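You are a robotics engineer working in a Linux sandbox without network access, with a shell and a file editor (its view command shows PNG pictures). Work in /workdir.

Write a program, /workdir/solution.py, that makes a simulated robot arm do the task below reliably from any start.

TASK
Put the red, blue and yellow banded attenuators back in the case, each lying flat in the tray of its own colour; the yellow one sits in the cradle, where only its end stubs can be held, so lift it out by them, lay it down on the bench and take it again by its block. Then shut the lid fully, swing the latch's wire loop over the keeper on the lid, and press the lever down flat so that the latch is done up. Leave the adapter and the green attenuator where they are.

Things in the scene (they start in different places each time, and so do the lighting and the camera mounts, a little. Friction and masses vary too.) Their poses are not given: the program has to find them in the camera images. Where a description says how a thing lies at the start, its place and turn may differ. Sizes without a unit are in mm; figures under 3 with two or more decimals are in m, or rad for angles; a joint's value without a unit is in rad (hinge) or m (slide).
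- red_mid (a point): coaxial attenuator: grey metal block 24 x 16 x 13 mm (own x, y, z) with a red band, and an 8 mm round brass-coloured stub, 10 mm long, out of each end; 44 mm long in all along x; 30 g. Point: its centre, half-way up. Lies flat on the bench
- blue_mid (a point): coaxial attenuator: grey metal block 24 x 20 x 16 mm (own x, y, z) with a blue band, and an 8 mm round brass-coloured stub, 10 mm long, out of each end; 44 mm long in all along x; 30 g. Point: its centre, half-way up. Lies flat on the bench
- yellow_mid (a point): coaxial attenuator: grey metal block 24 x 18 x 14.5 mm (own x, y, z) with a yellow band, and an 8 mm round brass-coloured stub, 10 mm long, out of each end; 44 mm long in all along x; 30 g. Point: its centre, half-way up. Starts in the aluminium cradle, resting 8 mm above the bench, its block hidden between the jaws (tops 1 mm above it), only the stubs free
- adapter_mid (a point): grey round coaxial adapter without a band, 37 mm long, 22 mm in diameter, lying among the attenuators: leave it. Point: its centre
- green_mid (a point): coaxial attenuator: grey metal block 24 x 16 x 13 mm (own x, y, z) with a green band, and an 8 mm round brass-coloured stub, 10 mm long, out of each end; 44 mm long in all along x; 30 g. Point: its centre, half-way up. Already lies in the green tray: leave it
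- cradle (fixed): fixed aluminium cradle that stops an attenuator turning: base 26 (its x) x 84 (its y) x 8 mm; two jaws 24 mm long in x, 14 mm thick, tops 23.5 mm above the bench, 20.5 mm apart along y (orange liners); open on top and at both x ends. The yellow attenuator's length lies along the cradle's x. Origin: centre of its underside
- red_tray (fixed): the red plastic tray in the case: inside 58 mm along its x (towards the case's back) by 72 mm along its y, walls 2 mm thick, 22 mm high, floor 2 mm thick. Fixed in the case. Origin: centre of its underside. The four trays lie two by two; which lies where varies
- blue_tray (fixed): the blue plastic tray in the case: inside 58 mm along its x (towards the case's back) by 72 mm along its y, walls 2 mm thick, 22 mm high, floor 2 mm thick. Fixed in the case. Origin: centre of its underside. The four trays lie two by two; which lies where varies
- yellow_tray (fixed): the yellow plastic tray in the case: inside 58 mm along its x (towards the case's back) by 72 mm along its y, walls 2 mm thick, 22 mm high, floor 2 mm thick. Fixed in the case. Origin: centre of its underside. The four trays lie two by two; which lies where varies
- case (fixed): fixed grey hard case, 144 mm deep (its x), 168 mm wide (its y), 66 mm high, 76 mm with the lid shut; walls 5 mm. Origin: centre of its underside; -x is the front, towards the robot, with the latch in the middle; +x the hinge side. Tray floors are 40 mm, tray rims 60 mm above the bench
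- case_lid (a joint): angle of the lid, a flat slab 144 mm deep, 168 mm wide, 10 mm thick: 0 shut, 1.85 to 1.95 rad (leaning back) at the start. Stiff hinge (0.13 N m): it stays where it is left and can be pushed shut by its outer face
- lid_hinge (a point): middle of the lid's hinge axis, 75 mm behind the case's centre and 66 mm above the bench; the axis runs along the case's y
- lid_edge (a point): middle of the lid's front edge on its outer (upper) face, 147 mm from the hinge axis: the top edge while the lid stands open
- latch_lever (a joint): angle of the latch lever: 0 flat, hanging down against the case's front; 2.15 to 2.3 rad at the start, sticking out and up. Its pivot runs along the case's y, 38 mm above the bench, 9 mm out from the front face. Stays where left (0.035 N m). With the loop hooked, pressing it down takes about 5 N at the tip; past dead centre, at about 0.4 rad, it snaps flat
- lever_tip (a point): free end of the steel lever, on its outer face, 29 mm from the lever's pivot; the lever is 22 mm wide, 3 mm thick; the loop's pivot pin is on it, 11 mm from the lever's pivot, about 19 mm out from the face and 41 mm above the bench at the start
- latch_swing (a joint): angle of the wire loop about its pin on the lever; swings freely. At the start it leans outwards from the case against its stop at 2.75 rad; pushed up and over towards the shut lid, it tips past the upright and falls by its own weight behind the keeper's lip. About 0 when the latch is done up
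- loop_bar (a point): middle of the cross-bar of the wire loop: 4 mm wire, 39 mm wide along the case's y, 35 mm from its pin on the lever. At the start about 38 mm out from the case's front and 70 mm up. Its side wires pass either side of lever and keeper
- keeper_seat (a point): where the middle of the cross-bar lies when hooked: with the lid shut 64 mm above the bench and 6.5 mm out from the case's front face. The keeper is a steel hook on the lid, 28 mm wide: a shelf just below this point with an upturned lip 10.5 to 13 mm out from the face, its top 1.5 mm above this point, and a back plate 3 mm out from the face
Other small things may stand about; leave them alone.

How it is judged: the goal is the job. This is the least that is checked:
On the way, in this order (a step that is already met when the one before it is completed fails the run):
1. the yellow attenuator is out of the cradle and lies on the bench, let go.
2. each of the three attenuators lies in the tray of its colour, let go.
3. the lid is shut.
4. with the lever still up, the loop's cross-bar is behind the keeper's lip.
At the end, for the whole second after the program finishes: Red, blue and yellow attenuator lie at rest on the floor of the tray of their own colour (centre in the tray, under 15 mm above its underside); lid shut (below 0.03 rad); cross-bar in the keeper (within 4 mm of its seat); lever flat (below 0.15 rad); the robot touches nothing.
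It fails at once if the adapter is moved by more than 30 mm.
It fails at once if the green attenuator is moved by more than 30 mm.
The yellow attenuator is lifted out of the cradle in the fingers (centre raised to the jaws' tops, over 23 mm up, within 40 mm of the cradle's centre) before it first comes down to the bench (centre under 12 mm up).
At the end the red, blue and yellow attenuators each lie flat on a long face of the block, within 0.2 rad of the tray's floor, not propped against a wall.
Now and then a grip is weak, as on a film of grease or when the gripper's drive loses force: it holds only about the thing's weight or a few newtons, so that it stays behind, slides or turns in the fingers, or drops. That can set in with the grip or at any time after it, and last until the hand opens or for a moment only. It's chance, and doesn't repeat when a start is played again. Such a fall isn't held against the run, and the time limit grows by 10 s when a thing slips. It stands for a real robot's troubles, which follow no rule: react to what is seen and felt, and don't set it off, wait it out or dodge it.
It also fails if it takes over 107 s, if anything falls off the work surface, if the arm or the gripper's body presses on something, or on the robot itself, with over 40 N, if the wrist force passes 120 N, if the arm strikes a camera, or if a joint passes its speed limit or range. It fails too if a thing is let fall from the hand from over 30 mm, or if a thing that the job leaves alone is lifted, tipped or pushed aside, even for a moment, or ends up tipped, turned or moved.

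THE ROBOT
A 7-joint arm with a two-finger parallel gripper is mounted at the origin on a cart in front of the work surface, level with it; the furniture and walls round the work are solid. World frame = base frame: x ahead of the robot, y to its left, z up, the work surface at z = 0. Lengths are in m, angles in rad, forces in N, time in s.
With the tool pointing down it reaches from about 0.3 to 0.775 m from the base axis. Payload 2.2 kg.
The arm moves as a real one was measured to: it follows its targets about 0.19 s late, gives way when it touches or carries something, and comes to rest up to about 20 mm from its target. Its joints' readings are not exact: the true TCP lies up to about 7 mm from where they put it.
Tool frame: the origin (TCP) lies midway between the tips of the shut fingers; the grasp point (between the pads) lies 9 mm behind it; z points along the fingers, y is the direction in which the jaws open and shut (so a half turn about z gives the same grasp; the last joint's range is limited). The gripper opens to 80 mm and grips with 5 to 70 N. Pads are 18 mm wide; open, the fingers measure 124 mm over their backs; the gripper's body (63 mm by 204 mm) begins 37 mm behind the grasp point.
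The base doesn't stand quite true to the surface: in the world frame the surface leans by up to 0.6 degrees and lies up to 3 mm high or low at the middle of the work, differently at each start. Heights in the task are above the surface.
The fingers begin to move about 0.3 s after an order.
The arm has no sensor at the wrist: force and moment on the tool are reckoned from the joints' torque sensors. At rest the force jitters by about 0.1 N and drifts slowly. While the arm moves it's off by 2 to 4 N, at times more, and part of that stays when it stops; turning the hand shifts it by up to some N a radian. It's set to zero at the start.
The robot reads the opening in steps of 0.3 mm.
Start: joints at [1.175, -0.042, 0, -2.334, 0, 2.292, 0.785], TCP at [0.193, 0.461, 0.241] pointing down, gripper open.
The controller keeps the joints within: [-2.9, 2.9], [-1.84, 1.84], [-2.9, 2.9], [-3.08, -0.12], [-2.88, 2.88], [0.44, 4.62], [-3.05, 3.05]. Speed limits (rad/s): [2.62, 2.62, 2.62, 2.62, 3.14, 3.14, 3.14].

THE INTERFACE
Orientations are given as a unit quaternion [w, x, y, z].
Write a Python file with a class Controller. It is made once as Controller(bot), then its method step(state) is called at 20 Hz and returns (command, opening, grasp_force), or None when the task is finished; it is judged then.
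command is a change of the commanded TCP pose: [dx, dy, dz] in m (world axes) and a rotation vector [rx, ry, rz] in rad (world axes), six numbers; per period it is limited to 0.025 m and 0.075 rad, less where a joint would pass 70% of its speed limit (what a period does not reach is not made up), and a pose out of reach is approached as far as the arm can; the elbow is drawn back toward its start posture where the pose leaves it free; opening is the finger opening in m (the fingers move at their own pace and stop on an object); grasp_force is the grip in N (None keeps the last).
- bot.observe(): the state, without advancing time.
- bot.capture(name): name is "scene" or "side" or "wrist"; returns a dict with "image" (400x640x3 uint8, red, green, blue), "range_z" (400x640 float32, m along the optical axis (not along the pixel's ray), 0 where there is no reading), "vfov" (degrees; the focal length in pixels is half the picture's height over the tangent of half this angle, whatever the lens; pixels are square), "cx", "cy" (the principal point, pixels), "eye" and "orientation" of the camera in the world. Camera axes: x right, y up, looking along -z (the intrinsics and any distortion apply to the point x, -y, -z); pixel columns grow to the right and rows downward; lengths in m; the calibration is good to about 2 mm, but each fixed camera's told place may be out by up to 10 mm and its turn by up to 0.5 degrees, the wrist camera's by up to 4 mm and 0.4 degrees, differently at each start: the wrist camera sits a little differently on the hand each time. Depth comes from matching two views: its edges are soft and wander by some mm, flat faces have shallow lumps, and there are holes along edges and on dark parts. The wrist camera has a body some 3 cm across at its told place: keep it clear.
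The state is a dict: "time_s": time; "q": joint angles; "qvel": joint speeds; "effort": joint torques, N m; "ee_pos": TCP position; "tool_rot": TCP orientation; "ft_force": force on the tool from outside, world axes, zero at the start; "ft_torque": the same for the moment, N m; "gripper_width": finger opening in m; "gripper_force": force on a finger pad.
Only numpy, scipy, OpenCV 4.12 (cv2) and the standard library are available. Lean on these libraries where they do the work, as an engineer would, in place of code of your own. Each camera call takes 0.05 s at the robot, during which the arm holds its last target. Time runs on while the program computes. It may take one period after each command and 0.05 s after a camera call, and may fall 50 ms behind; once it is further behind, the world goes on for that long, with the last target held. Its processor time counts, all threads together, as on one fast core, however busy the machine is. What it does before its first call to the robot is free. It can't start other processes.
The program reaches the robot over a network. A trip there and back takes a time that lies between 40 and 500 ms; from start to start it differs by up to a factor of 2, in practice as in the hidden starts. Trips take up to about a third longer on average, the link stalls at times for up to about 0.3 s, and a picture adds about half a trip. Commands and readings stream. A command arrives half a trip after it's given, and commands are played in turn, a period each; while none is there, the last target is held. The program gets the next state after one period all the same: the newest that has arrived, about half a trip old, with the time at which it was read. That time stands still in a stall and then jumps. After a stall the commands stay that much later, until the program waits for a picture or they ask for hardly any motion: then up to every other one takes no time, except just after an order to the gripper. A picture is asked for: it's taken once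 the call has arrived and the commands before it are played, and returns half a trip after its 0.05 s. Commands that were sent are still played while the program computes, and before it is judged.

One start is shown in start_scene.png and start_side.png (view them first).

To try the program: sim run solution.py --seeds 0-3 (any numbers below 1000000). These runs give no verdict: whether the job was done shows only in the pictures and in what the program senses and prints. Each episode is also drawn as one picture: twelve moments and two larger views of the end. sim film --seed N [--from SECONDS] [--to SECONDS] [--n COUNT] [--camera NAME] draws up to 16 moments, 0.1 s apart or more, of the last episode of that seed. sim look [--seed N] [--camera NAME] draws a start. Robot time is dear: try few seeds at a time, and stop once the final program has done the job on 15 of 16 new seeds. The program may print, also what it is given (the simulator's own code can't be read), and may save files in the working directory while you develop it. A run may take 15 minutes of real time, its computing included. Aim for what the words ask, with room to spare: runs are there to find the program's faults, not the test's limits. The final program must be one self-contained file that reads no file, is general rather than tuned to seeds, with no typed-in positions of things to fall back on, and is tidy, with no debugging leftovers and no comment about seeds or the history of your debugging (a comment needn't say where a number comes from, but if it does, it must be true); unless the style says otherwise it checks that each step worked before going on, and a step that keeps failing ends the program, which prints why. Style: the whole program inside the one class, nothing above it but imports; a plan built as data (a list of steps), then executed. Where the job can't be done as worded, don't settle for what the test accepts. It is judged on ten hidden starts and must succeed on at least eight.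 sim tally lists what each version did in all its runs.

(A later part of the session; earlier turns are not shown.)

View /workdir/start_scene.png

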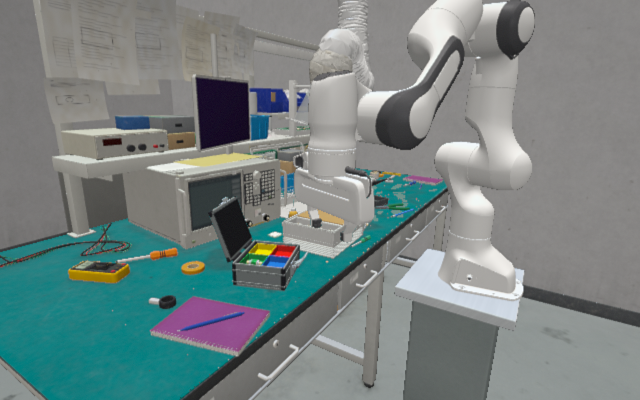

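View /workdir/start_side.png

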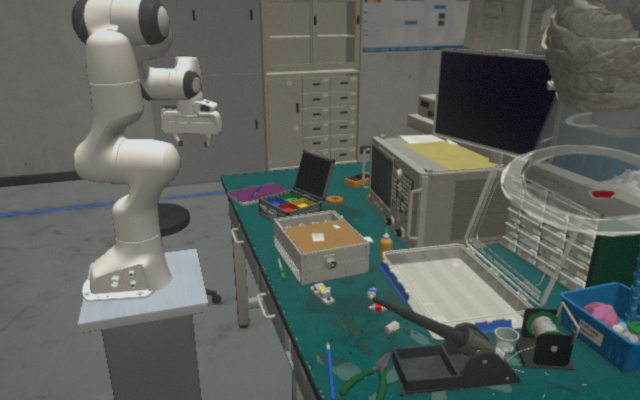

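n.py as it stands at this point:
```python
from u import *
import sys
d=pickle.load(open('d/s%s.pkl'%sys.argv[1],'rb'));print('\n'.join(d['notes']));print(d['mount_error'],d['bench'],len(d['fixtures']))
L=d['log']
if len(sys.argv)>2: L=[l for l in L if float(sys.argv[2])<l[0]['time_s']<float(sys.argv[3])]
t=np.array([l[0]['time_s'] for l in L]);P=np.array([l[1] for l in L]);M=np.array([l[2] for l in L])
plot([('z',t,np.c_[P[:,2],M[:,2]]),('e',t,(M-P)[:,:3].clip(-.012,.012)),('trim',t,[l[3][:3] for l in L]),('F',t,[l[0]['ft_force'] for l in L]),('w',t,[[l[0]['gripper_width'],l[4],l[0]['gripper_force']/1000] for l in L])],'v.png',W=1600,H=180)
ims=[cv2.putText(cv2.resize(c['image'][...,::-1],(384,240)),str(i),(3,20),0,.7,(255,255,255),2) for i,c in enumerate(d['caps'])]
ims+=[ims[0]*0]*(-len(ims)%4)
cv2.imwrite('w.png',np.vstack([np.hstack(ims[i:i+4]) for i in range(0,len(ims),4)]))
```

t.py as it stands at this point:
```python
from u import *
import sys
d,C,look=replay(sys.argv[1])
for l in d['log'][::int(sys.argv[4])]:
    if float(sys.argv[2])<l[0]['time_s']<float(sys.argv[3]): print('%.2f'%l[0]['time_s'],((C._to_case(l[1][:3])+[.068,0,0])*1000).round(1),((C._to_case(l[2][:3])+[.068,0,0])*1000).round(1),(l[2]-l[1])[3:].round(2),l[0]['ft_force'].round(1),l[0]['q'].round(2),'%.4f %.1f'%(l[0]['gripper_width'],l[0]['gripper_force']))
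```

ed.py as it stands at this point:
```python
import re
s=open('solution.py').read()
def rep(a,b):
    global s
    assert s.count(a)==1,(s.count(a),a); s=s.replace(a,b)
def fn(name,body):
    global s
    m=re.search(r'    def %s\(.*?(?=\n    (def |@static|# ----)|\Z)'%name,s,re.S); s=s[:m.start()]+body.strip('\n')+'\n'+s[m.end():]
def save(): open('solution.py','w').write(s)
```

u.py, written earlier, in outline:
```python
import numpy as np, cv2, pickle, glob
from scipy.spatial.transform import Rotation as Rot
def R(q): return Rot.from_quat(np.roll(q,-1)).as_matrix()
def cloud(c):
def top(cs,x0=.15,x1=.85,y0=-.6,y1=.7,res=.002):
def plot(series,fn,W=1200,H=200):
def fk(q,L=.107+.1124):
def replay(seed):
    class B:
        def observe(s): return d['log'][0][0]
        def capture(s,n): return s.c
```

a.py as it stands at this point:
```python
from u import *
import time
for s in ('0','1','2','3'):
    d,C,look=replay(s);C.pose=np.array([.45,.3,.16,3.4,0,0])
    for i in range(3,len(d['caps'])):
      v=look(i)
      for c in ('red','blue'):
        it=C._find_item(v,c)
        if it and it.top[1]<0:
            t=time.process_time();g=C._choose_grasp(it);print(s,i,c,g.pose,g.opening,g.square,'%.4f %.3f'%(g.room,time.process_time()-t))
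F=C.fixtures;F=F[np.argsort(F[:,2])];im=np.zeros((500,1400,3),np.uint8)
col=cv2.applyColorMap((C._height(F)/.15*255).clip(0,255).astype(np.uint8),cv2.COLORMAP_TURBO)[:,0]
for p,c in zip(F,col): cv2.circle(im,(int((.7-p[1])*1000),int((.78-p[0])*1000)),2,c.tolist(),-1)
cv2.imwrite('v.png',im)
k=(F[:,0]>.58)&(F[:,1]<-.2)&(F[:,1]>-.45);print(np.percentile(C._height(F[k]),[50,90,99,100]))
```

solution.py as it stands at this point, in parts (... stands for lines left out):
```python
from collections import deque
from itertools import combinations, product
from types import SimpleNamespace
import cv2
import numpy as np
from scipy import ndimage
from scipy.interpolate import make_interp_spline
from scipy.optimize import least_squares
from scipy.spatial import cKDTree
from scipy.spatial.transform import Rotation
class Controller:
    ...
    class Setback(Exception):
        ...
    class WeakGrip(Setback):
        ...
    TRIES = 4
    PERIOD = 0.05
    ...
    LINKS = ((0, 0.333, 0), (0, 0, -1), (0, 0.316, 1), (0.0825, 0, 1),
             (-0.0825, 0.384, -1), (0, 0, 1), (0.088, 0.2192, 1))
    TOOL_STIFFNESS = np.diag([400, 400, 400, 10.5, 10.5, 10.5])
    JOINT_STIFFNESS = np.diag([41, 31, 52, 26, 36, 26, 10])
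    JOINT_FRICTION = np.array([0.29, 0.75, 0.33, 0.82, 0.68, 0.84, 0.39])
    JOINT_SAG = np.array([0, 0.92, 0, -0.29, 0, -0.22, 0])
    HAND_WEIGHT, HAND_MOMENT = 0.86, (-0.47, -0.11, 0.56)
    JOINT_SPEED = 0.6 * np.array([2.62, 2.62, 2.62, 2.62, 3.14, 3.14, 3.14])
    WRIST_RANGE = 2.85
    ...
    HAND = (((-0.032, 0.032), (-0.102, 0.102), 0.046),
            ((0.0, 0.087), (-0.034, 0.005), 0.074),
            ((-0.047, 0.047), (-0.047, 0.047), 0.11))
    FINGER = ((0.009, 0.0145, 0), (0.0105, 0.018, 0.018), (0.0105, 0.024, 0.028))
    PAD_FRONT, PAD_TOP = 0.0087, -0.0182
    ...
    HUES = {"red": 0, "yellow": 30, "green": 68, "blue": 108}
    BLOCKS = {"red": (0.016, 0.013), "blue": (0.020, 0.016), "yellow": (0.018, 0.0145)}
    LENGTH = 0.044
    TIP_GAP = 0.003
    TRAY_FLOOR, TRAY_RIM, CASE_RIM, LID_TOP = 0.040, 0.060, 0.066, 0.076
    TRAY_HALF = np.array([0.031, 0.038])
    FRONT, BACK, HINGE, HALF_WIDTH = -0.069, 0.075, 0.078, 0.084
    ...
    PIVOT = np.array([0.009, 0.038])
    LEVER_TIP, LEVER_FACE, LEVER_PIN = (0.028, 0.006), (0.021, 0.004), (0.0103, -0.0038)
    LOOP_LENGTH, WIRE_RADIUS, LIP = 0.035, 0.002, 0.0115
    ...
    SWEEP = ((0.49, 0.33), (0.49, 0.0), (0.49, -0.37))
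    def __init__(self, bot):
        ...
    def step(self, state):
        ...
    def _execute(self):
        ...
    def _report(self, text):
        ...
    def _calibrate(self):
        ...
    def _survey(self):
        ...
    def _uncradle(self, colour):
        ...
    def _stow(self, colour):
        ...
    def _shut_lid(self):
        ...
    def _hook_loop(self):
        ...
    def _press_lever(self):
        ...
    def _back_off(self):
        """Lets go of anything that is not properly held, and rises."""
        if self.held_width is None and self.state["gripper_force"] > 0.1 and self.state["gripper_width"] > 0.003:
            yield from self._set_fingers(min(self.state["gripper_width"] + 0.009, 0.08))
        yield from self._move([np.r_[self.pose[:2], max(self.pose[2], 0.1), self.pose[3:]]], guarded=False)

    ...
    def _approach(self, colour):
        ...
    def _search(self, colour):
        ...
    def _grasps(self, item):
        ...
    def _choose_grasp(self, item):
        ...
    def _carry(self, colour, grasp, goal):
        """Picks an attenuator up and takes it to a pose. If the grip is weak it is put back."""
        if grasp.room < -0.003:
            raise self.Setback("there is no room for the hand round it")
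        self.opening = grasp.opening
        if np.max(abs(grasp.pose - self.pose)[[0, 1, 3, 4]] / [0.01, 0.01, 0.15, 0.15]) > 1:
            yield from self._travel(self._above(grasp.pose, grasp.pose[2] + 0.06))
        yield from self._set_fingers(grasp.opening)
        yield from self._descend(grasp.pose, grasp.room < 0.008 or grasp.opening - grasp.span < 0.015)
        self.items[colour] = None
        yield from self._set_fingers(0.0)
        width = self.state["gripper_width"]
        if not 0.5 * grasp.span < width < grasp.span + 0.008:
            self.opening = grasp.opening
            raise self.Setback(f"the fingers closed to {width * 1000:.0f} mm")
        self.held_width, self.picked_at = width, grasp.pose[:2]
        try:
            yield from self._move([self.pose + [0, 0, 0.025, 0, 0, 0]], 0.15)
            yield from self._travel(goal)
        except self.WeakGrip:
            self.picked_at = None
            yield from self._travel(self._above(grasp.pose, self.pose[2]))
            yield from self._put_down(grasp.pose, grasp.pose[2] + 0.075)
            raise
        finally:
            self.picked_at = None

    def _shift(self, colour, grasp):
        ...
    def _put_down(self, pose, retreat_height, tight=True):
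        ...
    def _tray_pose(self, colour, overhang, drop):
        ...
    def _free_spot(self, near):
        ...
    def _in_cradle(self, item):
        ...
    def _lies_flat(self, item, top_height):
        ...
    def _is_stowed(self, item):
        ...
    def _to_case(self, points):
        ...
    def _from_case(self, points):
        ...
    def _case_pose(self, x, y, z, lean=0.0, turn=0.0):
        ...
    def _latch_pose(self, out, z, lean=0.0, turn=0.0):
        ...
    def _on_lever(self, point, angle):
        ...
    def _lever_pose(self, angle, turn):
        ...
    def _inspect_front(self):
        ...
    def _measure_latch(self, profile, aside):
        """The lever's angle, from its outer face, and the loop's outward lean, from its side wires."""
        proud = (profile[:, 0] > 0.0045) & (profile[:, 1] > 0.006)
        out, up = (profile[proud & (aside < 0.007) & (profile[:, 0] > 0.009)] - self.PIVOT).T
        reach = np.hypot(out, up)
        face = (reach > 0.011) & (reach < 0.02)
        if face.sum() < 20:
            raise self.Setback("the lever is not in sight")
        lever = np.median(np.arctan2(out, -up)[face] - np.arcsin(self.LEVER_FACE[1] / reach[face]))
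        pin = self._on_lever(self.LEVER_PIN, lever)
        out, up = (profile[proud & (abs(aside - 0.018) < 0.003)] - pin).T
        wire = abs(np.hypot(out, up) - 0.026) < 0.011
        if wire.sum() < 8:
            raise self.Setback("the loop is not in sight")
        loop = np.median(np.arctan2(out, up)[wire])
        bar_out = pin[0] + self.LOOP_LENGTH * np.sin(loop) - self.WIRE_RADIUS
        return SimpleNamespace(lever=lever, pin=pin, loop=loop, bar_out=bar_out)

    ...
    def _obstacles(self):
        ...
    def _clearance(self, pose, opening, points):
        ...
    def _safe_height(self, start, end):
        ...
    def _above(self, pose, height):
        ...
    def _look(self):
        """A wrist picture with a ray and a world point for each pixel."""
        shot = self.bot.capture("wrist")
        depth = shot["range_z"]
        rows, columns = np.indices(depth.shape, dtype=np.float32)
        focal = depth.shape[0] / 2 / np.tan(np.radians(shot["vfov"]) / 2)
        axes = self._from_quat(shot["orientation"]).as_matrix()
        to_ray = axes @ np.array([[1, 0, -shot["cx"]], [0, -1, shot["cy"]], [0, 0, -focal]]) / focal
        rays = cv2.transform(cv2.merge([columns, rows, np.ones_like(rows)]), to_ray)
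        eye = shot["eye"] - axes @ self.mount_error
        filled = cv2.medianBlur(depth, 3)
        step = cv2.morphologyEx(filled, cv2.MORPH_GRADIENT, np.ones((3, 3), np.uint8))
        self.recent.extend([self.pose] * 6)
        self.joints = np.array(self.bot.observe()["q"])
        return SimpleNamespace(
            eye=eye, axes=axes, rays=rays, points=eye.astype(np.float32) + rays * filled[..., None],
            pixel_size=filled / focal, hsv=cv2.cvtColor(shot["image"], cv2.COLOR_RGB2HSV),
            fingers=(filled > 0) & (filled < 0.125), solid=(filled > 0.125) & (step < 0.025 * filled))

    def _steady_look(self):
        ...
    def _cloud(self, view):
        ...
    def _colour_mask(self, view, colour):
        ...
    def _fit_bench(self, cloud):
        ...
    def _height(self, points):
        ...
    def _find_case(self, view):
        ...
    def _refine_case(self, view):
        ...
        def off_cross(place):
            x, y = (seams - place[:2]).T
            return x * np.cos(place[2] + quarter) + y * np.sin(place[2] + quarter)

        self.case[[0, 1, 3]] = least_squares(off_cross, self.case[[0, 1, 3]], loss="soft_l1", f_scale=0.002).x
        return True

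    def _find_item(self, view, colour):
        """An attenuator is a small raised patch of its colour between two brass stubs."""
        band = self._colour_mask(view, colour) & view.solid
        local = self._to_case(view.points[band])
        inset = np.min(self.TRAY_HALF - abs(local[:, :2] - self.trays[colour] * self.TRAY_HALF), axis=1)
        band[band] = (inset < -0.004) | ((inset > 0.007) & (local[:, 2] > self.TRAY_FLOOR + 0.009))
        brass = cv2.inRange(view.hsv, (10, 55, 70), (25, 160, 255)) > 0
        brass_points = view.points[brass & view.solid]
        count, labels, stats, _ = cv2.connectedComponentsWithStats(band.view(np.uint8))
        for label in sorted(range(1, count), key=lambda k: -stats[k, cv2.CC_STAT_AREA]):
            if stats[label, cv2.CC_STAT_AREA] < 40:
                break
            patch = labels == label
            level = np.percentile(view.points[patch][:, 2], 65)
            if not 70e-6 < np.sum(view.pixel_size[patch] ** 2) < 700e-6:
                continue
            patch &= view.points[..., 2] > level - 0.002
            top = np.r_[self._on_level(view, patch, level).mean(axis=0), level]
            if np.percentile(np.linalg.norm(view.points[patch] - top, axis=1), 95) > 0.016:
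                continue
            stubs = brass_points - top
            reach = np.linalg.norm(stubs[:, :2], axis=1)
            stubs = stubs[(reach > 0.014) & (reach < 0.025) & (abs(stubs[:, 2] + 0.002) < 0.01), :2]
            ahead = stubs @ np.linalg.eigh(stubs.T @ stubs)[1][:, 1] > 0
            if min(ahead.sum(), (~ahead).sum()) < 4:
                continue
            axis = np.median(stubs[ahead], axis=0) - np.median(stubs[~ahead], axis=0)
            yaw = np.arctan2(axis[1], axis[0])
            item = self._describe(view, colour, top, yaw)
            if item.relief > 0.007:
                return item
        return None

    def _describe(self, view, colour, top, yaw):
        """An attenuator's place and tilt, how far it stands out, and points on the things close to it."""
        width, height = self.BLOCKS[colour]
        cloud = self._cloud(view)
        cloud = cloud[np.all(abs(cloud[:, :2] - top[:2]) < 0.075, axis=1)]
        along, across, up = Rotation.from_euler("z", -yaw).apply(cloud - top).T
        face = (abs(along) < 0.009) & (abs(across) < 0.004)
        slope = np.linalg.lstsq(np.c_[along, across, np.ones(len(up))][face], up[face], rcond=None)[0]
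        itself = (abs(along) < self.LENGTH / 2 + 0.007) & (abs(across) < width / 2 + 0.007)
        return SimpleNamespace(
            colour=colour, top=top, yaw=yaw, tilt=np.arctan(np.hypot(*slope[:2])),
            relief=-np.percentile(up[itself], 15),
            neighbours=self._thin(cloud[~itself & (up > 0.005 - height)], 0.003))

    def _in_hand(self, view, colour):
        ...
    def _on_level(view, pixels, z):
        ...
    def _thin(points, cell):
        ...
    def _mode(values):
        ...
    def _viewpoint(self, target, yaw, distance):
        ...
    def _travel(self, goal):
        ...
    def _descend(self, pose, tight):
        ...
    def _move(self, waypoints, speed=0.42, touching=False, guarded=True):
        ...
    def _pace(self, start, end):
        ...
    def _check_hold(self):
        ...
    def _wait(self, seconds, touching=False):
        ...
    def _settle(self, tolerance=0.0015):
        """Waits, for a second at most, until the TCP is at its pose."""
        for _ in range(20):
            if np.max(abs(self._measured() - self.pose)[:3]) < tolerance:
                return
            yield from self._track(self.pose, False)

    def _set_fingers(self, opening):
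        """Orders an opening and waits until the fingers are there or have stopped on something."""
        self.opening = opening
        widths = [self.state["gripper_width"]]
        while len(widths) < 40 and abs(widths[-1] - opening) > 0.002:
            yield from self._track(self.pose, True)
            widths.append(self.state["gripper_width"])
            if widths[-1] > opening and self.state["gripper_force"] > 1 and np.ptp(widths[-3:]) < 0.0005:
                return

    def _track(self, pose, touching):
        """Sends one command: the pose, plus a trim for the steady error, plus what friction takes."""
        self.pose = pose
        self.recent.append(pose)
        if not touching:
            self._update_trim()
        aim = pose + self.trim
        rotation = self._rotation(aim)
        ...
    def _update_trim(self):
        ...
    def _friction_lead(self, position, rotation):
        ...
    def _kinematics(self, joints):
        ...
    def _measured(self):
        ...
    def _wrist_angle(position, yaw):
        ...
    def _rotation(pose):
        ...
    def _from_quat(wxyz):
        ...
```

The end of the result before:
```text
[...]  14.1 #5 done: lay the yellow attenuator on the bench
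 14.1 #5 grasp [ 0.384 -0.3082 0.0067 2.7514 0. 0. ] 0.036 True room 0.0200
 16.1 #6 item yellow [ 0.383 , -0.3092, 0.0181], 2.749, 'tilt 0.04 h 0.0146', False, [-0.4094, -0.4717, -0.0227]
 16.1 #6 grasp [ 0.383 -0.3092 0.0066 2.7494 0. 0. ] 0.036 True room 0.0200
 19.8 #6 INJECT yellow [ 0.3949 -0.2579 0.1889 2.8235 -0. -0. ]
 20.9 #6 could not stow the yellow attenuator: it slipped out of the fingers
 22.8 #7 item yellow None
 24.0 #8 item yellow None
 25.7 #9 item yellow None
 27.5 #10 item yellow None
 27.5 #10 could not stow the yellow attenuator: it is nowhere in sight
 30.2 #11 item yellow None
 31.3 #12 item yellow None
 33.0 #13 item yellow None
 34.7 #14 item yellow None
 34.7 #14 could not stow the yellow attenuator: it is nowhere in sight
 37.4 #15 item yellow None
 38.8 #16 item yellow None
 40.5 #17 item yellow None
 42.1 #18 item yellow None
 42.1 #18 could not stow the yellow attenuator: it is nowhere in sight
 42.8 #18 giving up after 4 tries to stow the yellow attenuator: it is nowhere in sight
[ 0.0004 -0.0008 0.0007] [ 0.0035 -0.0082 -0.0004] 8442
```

```bash
cd /workdir; python3 n.py 8 >/dev/null; cp w.png w1.png; python3 n.py 9 >/dev/null; python3 -c "
import cv2,numpy as np
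cv2.imwrite('w.png',np.vstack([cv2.imread('w1.png')[240:],cv2.imread('w.png')[240:720]]))"; python3 t.py 8 20.8 21.8 2 | cut -c1-160
```

View /workdir/w.png

```text
20.84 [-128.9 -388.6  189.8] [-226.9 -557.9  155. ] [-0.23 -0.    0.  ] [9.1 0.6 0.4] [-0.64  0.27  0.08 -2.17 -0.04  2.44 -2.62] 0.0177 30.0
20.95 [-106.  -353.4  189.8] [-215.3 -541.1  184.9] [-0.26  0.01  0.01] [9.2 2.8 2.3] [-0.62  0.19  0.09 -2.19 -0.03  2.39 -2.62] 0.0177 30.0
21.06 [ -83.1 -318.2  189.8] [-199.2 -515.4  196.4] [-0.28  0.01  0.01] [8.4 0.8 2.3] [-0.59  0.14  0.11 -2.24 -0.03  2.39 -2.6 ] 0.0193 0.0
21.14 [ -60.2 -283.   189.8] [-182.1 -487.4  196.2] [-0.3   0.01  0.01] [ 9.3  1.6 -0.3] [-0.56  0.11  0.13 -2.28 -0.03  2.4  -2.58] 0.0261 0.0
21.25 [ -37.4 -247.8  189.8] [-155.4 -446.   192.3] [-0.29  0.    0.  ] [ 9.9  3.  -0.2] [-0.51  0.08  0.17 -2.33 -0.03  2.41 -2.55] 0.0365 0.0
21.36 [ -14.5 -212.6  189.8] [-128.7 -403.4  189.3] [-0.29  0.    0.  ] [10.3  4.1 -0.5] [-0.45  0.06  0.21 -2.36 -0.02  2.43 -2.51] 0.0342 0.0
21.45 [   8.4 -177.3  189.8] [-107.9 -368.5  188.6] [-0.29  0.    0.  ] [10.   5.3 -0.9] [-0.41  0.05  0.25 -2.38 -0.02  2.43 -2.48] 0.0258 0.0
21.54 [  31.3 -142.1  189.8] [ -87.7 -335.1  189.1] [-0.3  0.   0. ] [8.7 3.7 0.1] [-0.36  0.04  0.28 -2.39 -0.02  2.43 -2.45] 0.0167 0.0
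21.66 [  42.8 -124.5  189.8] [ -63.2 -293.1  189.7] [-0.26  0.    0.  ] [ 9.4  5.4 -0.8] [-0.3   0.04  0.31 -2.39 -0.02  2.43 -2.42] 0.0052 0.0
21.75 [  42.8 -124.5  189.8] [ -45.4 -259.8  191. ] [-0.21  0.    0.  ] [10.2  4.8 -0.7] [-0.25  0.04  0.34 -2.38 -0.03  2.42 -2.39] 0.0008 0.0
```

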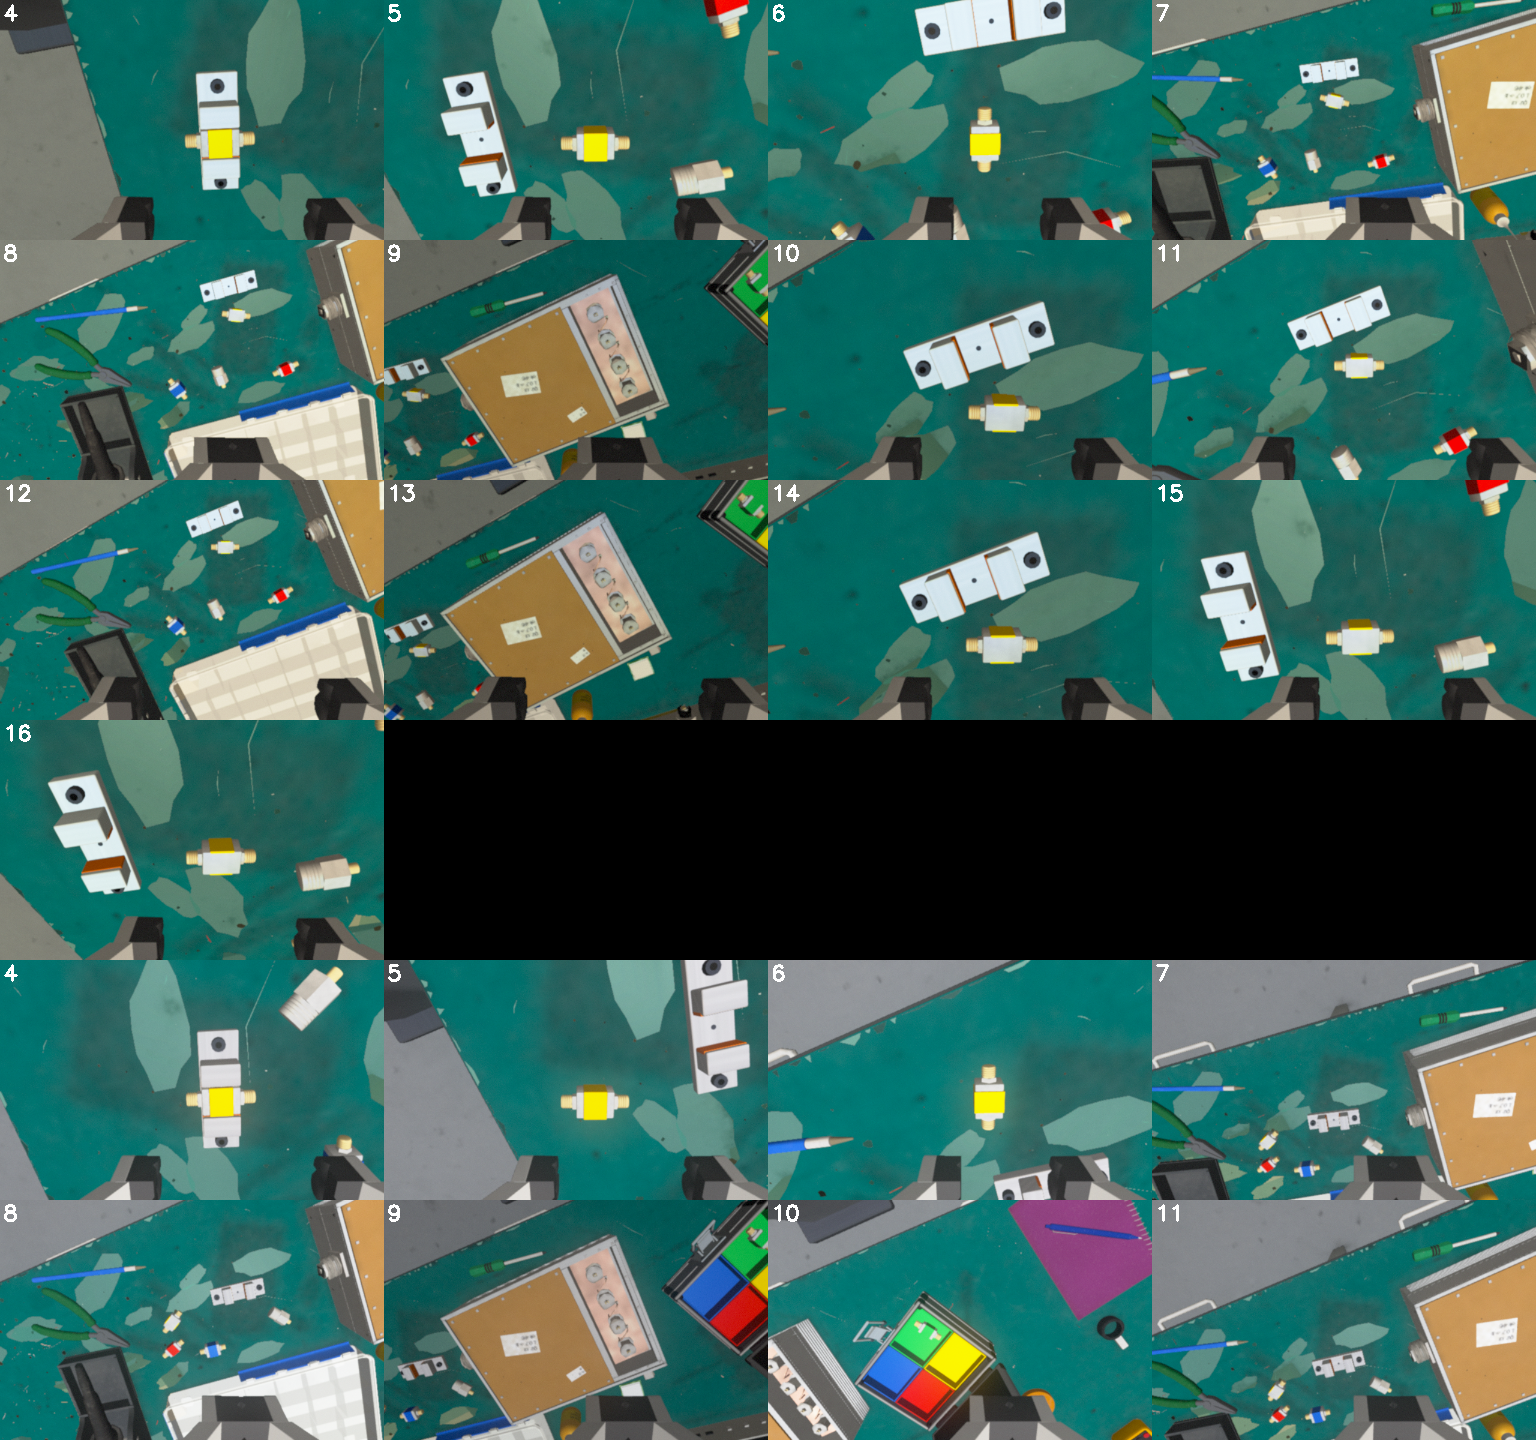

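```bash
cd /workdir; cat > e7.py <<'E'
from ed import *
fn('_find_item','''
    def _find_item(self, view, colour):
        """Finds an attenuator by its band, or by its bare underside if it has fallen on its back."""
        band = self._colour_mask(view, colour) & view.solid
        local = self._to_case(view.points[band])
        inset = np.min(self.TRAY_HALF - abs(local[:, :2] - self.trays[colour] * self.TRAY_HALF), axis=1)
        band[band] = (inset < -0.004) | ((inset > 0.007) & (local[:, 2] > self.TRAY_FLOOR + 0.009))
        found = [item for item in self._blocks(view, colour, band, 50e-6) if max(item.relief) > 0.007]
        if not any(item.tilt < 0.3 for item in found):
            grey = (cv2.inRange(view.hsv, (0, 0, 110), (180, 54, 255)) > 0) & view.solid
            others = [item.top for item in self.items.values() if item and item.colour != colour]
            found += [item for item in self._blocks(view, colour, grey, 250e-6) if min(item.relief) > 0.007
                      and all(np.linalg.norm(item.top - other) > 0.015 for other in others)]
        return min((item for item in found if item.tilt < 0.9), key=lambda item: item.tilt, default=None)

    def _blocks(self, view, colour, mask, least_area):
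        """Yields the block-sized patches of a mask that lie between two brass stubs."""
        brass = view.points[(cv2.inRange(view.hsv, (10, 55, 70), (25, 160, 255)) > 0) & view.solid]
        count, labels = cv2.connectedComponents(mask.view(np.uint8))
        areas = np.bincount(labels[mask], view.pixel_size[mask] ** 2, count)
        for label in np.flatnonzero((areas > least_area) & (areas < 900e-6)):
            patch = labels == label
            level = np.percentile(view.points[patch][:, 2], 65)
            patch &= view.points[..., 2] > level - 0.002
            top = np.r_[self._on_level(view, patch, level).mean(axis=0), level]
            radius = np.percentile(np.linalg.norm(view.points[patch] - top, axis=1), 95)
            if radius > 0.017 or np.sum(view.pixel_size[patch] ** 2) < least_area:
                continue
            stubs = brass - top
            reach = np.linalg.norm(stubs[:, :2], axis=1)
            stubs = stubs[(reach > 0.014) & (reach < 0.025) & (abs(stubs[:, 2] + 0.002) < 0.012), :2]
            ahead = stubs @ np.linalg.eigh(stubs.T @ stubs)[1][:, 1] > 0
            if min(ahead.sum(), (~ahead).sum()) >= max(4, 0.15 * len(stubs)):
                axis = np.median(stubs[ahead], axis=0) - np.median(stubs[~ahead], axis=0)
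                yield self._describe(view, colour, top, np.arctan2(axis[1], axis[0]))
''')
rep("tilt, how far it stands out, and points on the things close to it.","tilt, the drop beside each stub, and points on things close to it.")
rep('''        return SimpleNamespace(
            colour=colour''','''        ends = [(abs(along - end) < 0.003) & (abs(abs(across) - 0.008) < 0.002) for end in (-0.018, 0.018)]
        return SimpleNamespace(
            colour=colour''')
rep("relief=-np.percentile(up[itself], 15)","relief=[-np.percentile(up[end], 30) if end.any() else height for end in ends]")
fn('_set_fingers','''
    def _set_fingers(self, opening):
        """Orders an opening and waits until the fingers are there or have stopped on something."""
        self.opening = opening
        readings = {}
        for _ in range(36):
            readings[self.state["time_s"]] = self.state["gripper_width"]
            widths = list(readings.values())
            stopped = widths[-1] < widths[0] - 0.002 and np.ptp(widths[-3:]) < 0.0005
            if abs(widths[-1] - opening) < 0.002 or (stopped and self.state["gripper_force"] > 0.3):
                return
            yield from self._track(self.pose, True)
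''')
rep("TRIES = 4","TRIES = 5")
save()
E
python3 e7.py; cat > a.py <<'E'
from u import *
import re
for s in range(0,10):
    d,C,look=replay(s)
    old={(int(m[1]),m[2]):m[3] for m in (re.search(r'#(\d+) item (\w+) (.*)',n) for n in d['notes']) if m}
    seen={}
    for i in range(1,len(d['caps'])):
      v=look(i)
      for c in ('red','blue','yellow'):
        it=C._find_item(v,c)
        if (i,c) in old and (it is None)!=(old[i,c]=='None'): print('CHANGED',s,i,c,it and (it.top,it.tilt,it.relief))
        if it:
            k=next((k for k in seen if k[0]==c and np.linalg.norm(it.top-k[1:])<.012),(c,*it.top.round(3).tolist()));seen.setdefault(k,[]).append(i if it.tilt<.2 else (i,round(float(it.tilt),2)))
    print(s,seen)
E
python3 a.py
```

```text
0 {('red', 0.457, 0.059, 0.078): [(1, 0.58), (7, 0.81), (8, 0.69)], ('blue', 0.457, 0.059, 0.078): [(1, 0.58), (7, 0.81), (8, 0.69)], ('yellow', 0.457, 0.059, 0.078): [(1, 0.58), (7, 0.81)], ('yellow', 0.388, -0.293, 0.026): [2, 3, 4], ('red', 0.511, -0.427, 0.017): [3, 9], ('blue', 0.536, -0.361, 0.02): [3, 9, 10, 14], ('yellow', 0.467, -0.309, 0.019): [5, 6], ('yellow', 0.488, 0.199, 0.061): [8, 12, 13, 17, 18], ('red', 0.45, -0.371, 0.017): [10, 11], ('red', 0.535, 0.288, 0.06): [13, 17, 18], ('blue', 0.478, -0.323, 0.021): [15, 16], ('blue', 0.499, 0.059, 0.08): [(17, 0.69)], ('blue', 0.548, 0.21, 0.063): [18]}
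1 {('blue', 0.544, -0.28, 0.022): [2, 3, 5, 13, 16], ('yellow', 0.421, -0.315, 0.029): [2, 3, 4, 5, 6], ('red', 0.507, -0.45, 0.019): [3, 7, 8, 11], ('yellow', 0.479, -0.381, 0.018): [7, 8], ('yellow', 0.477, 0.265, 0.058): [10, 14, 15, 19, 20], ('red', 0.479, -0.383, 0.018): [12, 13], ('red', 0.435, 0.331, 0.056): [15, 19, 20], ('blue', 0.477, -0.377, 0.02): [17, 18], ('blue', 0.487, 0.363, 0.059): [20]}
2 {('blue', 0.48, -0.217, 0.019): [2, 3, 6, 12], ('red', 0.469, -0.35, 0.014): [3, 5, 9], ('yellow', 0.364, -0.342, 0.024): [3, 4], ('yellow', 0.436, -0.295, 0.015): [5, 6], ('yellow', 0.463, 0.307, 0.059): [8, 11, 15, 16], ('red', 0.4, 0.293, 0.057): [11, 15, 16], ('blue', 0.433, -0.292, 0.016): [13, 14], ('blue', 0.446, 0.382, 0.061): [16]}
3 {('red', 0.537, -0.278, 0.016): [2, 3, 5, 11], ('blue', 0.513, -0.408, 0.019): [3, 5, 11, 16], ('yellow', 0.36, -0.317, 0.024): [3, 4, 5, 6], ('yellow', 0.422, -0.356, 0.014): [7, 8], ('yellow', 0.474, 0.281, 0.056): [10, 14, 15, 17, 18], ('yellow', 0.54, -0.312, 0.021): [(11, 0.79)], ('red', 0.458, -0.309, 0.013): [12, 13], ('red', 0.442, 0.351, 0.054): [15, 18], ('blue', 0.383, 0.326, 0.057): [18]}
4 {('yellow', 0.397, -0.258, 0.03): [2, 3, 4], ('red', 0.533, -0.38, 0.02): [3, 9], ('blue', 0.468, -0.437, 0.024): [3, 6, 12], ('yellow', 0.465, -0.304, 0.021): [5, 6], ('yellow', 0.509, 0.308, 0.06): [8, 16], ('red', 0.463, 0.22, 0.058): [11, 15, 16], ('blue', 0.463, -0.365, 0.023): [13, 14], ('blue', 0.447, 0.295, 0.061): [16]}
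CHANGED 5 3 yellow None
5 {('red', 0.456, 0.057, 0.076): [(1, 0.61)], ('blue', 0.456, 0.057, 0.076): [(1, 0.61)], ('yellow', 0.456, 0.057, 0.076): [(1, 0.61)], ('red', 0.573, -0.247, 0.016): [2, 3, 9], ('yellow', 0.378, -0.235, 0.025): [2, 4], ('blue', 0.517, -0.44, 0.017): [3, 12], ('red', 0.367, -0.25, 0.023): [4], ('blue', 0.367, -0.25, 0.023): [4], ('yellow', 0.413, -0.303, 0.014): [5, 6], ('yellow', 0.439, 0.384, 0.06): [8, 10, 11, 13, 14], ('red', 0.521, 0.327, 0.058): [11, 14], ('blue', 0.46, 0.309, 0.061): [14]}
6 {('red', 0.502, -0.407, 0.018): [3, 9], ('blue', 0.561, -0.284, 0.019): [3, 12], ('yellow', 0.377, -0.327, 0.028): [3, 4], ('yellow', 0.444, -0.334, 0.02): [5, 6], ('yellow', 0.486, 0.411, 0.06): [8, 13, 14], ('red', 0.45, 0.317, 0.059): [11, 13, 14], ('blue', 0.512, 0.337, 0.062): [14]}
7 {('red', 0.545, -0.253, 0.018): [2, 3, 9], ('blue', 0.523, -0.374, 0.019): [3, (4, 0.73), 12, 13, 14], ('yellow', 0.452, -0.325, 0.026): [3, 4], ('yellow', 0.374, -0.299, 0.016): [5, 6], ('yellow', 0.542, 0.251, 0.062): [8, 10, 11, 15, 16], ('red', 0.457, 0.307, 0.06): [11, 15, 16], ('blue', 0.521, 0.325, 0.064): [16]}
CHANGED 8 7 yellow (array([ 0.4388, -0.2883,  0.0156]), np.float64(0.011360461371681008), [np.float64(0.014447878114879131), np.float64(0.014120201580226421)])
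CHANGED 8 8 yellow (array([ 0.4396, -0.289 ,  0.0151]), np.float64(0.08931737068023224), [np.float64(0.014561963267624378), np.float64(0.014418852515518665)])
CHANGED 8 11 yellow (array([ 0.4391, -0.2862,  0.0161]), np.float64(0.03784524186848959), [np.float64(0.014565296471118927), np.float64(0.014107894897460938)])
CHANGED 8 12 yellow (array([ 0.4393, -0.2893,  0.015 ]), np.float64(0.011057606009745619), [np.float64(0.014366248250007629), np.float64(0.014350548386573792)])
8 {('red', 0.554, -0.244, 0.017): [2, 3, 7, 8, 9, 11, 12], ('yellow', 0.391, -0.283, 0.027): [2, 3, 4], ('blue', 0.518, -0.425, 0.02): [3, 7, 8, 12, 13], ('yellow', 0.465, -0.303, 0.017): [5, 6, 15, 16], ('yellow', 0.439, -0.288, 0.016): [7, 8, 9, 10, 11, 12, 13, 14], ('blue', 0.436, -0.288, 0.017): [9, 10, 11, 14], ('red', 0.439, -0.286, 0.017): [10, 13, 14], ('red', 0.462, -0.314, 0.017): [15, 16], ('blue', 0.462, -0.314, 0.017): [15, 16]}
CHANGED 9 7 yellow (array([ 0.4679, -0.4096,  0.0168]), np.float64(0.0412979385843326), [np.float64(0.013392483815550802), np.float64(0.013661008700728415)])
CHANGED 9 8 yellow (array([ 0.4696, -0.4102,  0.0174]), np.float64(0.059351471020819946), [np.float64(0.0137959286570549), np.float64(0.013567857444286346)])
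CHANGED 9 12 yellow (array([ 0.4697, -0.4107,  0.0174]), np.float64(0.07025669442211813), [np.float64(0.012383411079645157), np.float64(0.01411580815911293)])
CHANGED 9 15 yellow (array([ 0.4685, -0.4084,  0.0161]), np.float64(0.08065024819277077), [np.float64(0.010255270451307297), np.float64(0.013617303222417831)])
CHANGED 9 16 yellow (array([ 0.4694, -0.4097,  0.0172]), np.float64(0.02924094786983091), [np.float64(0.012920842319726945), np.float64(0.014057660847902298)])
9 {('yellow', 0.466, -0.292, 0.028): [2, 3, 4], ('red', 0.518, -0.43, 0.018): [3, 7, 8, 11, 12, 15, 16], ('blue', 0.545, -0.368, 0.02): [3, 7, 8, 9, 11, 12, (13, 0.23), 15, 16, 17], ('yellow', 0.384, -0.308, 0.018): [5, 6], ('yellow', 0.468, -0.41, 0.017): [7, 8, 12, 15, 16]}
```

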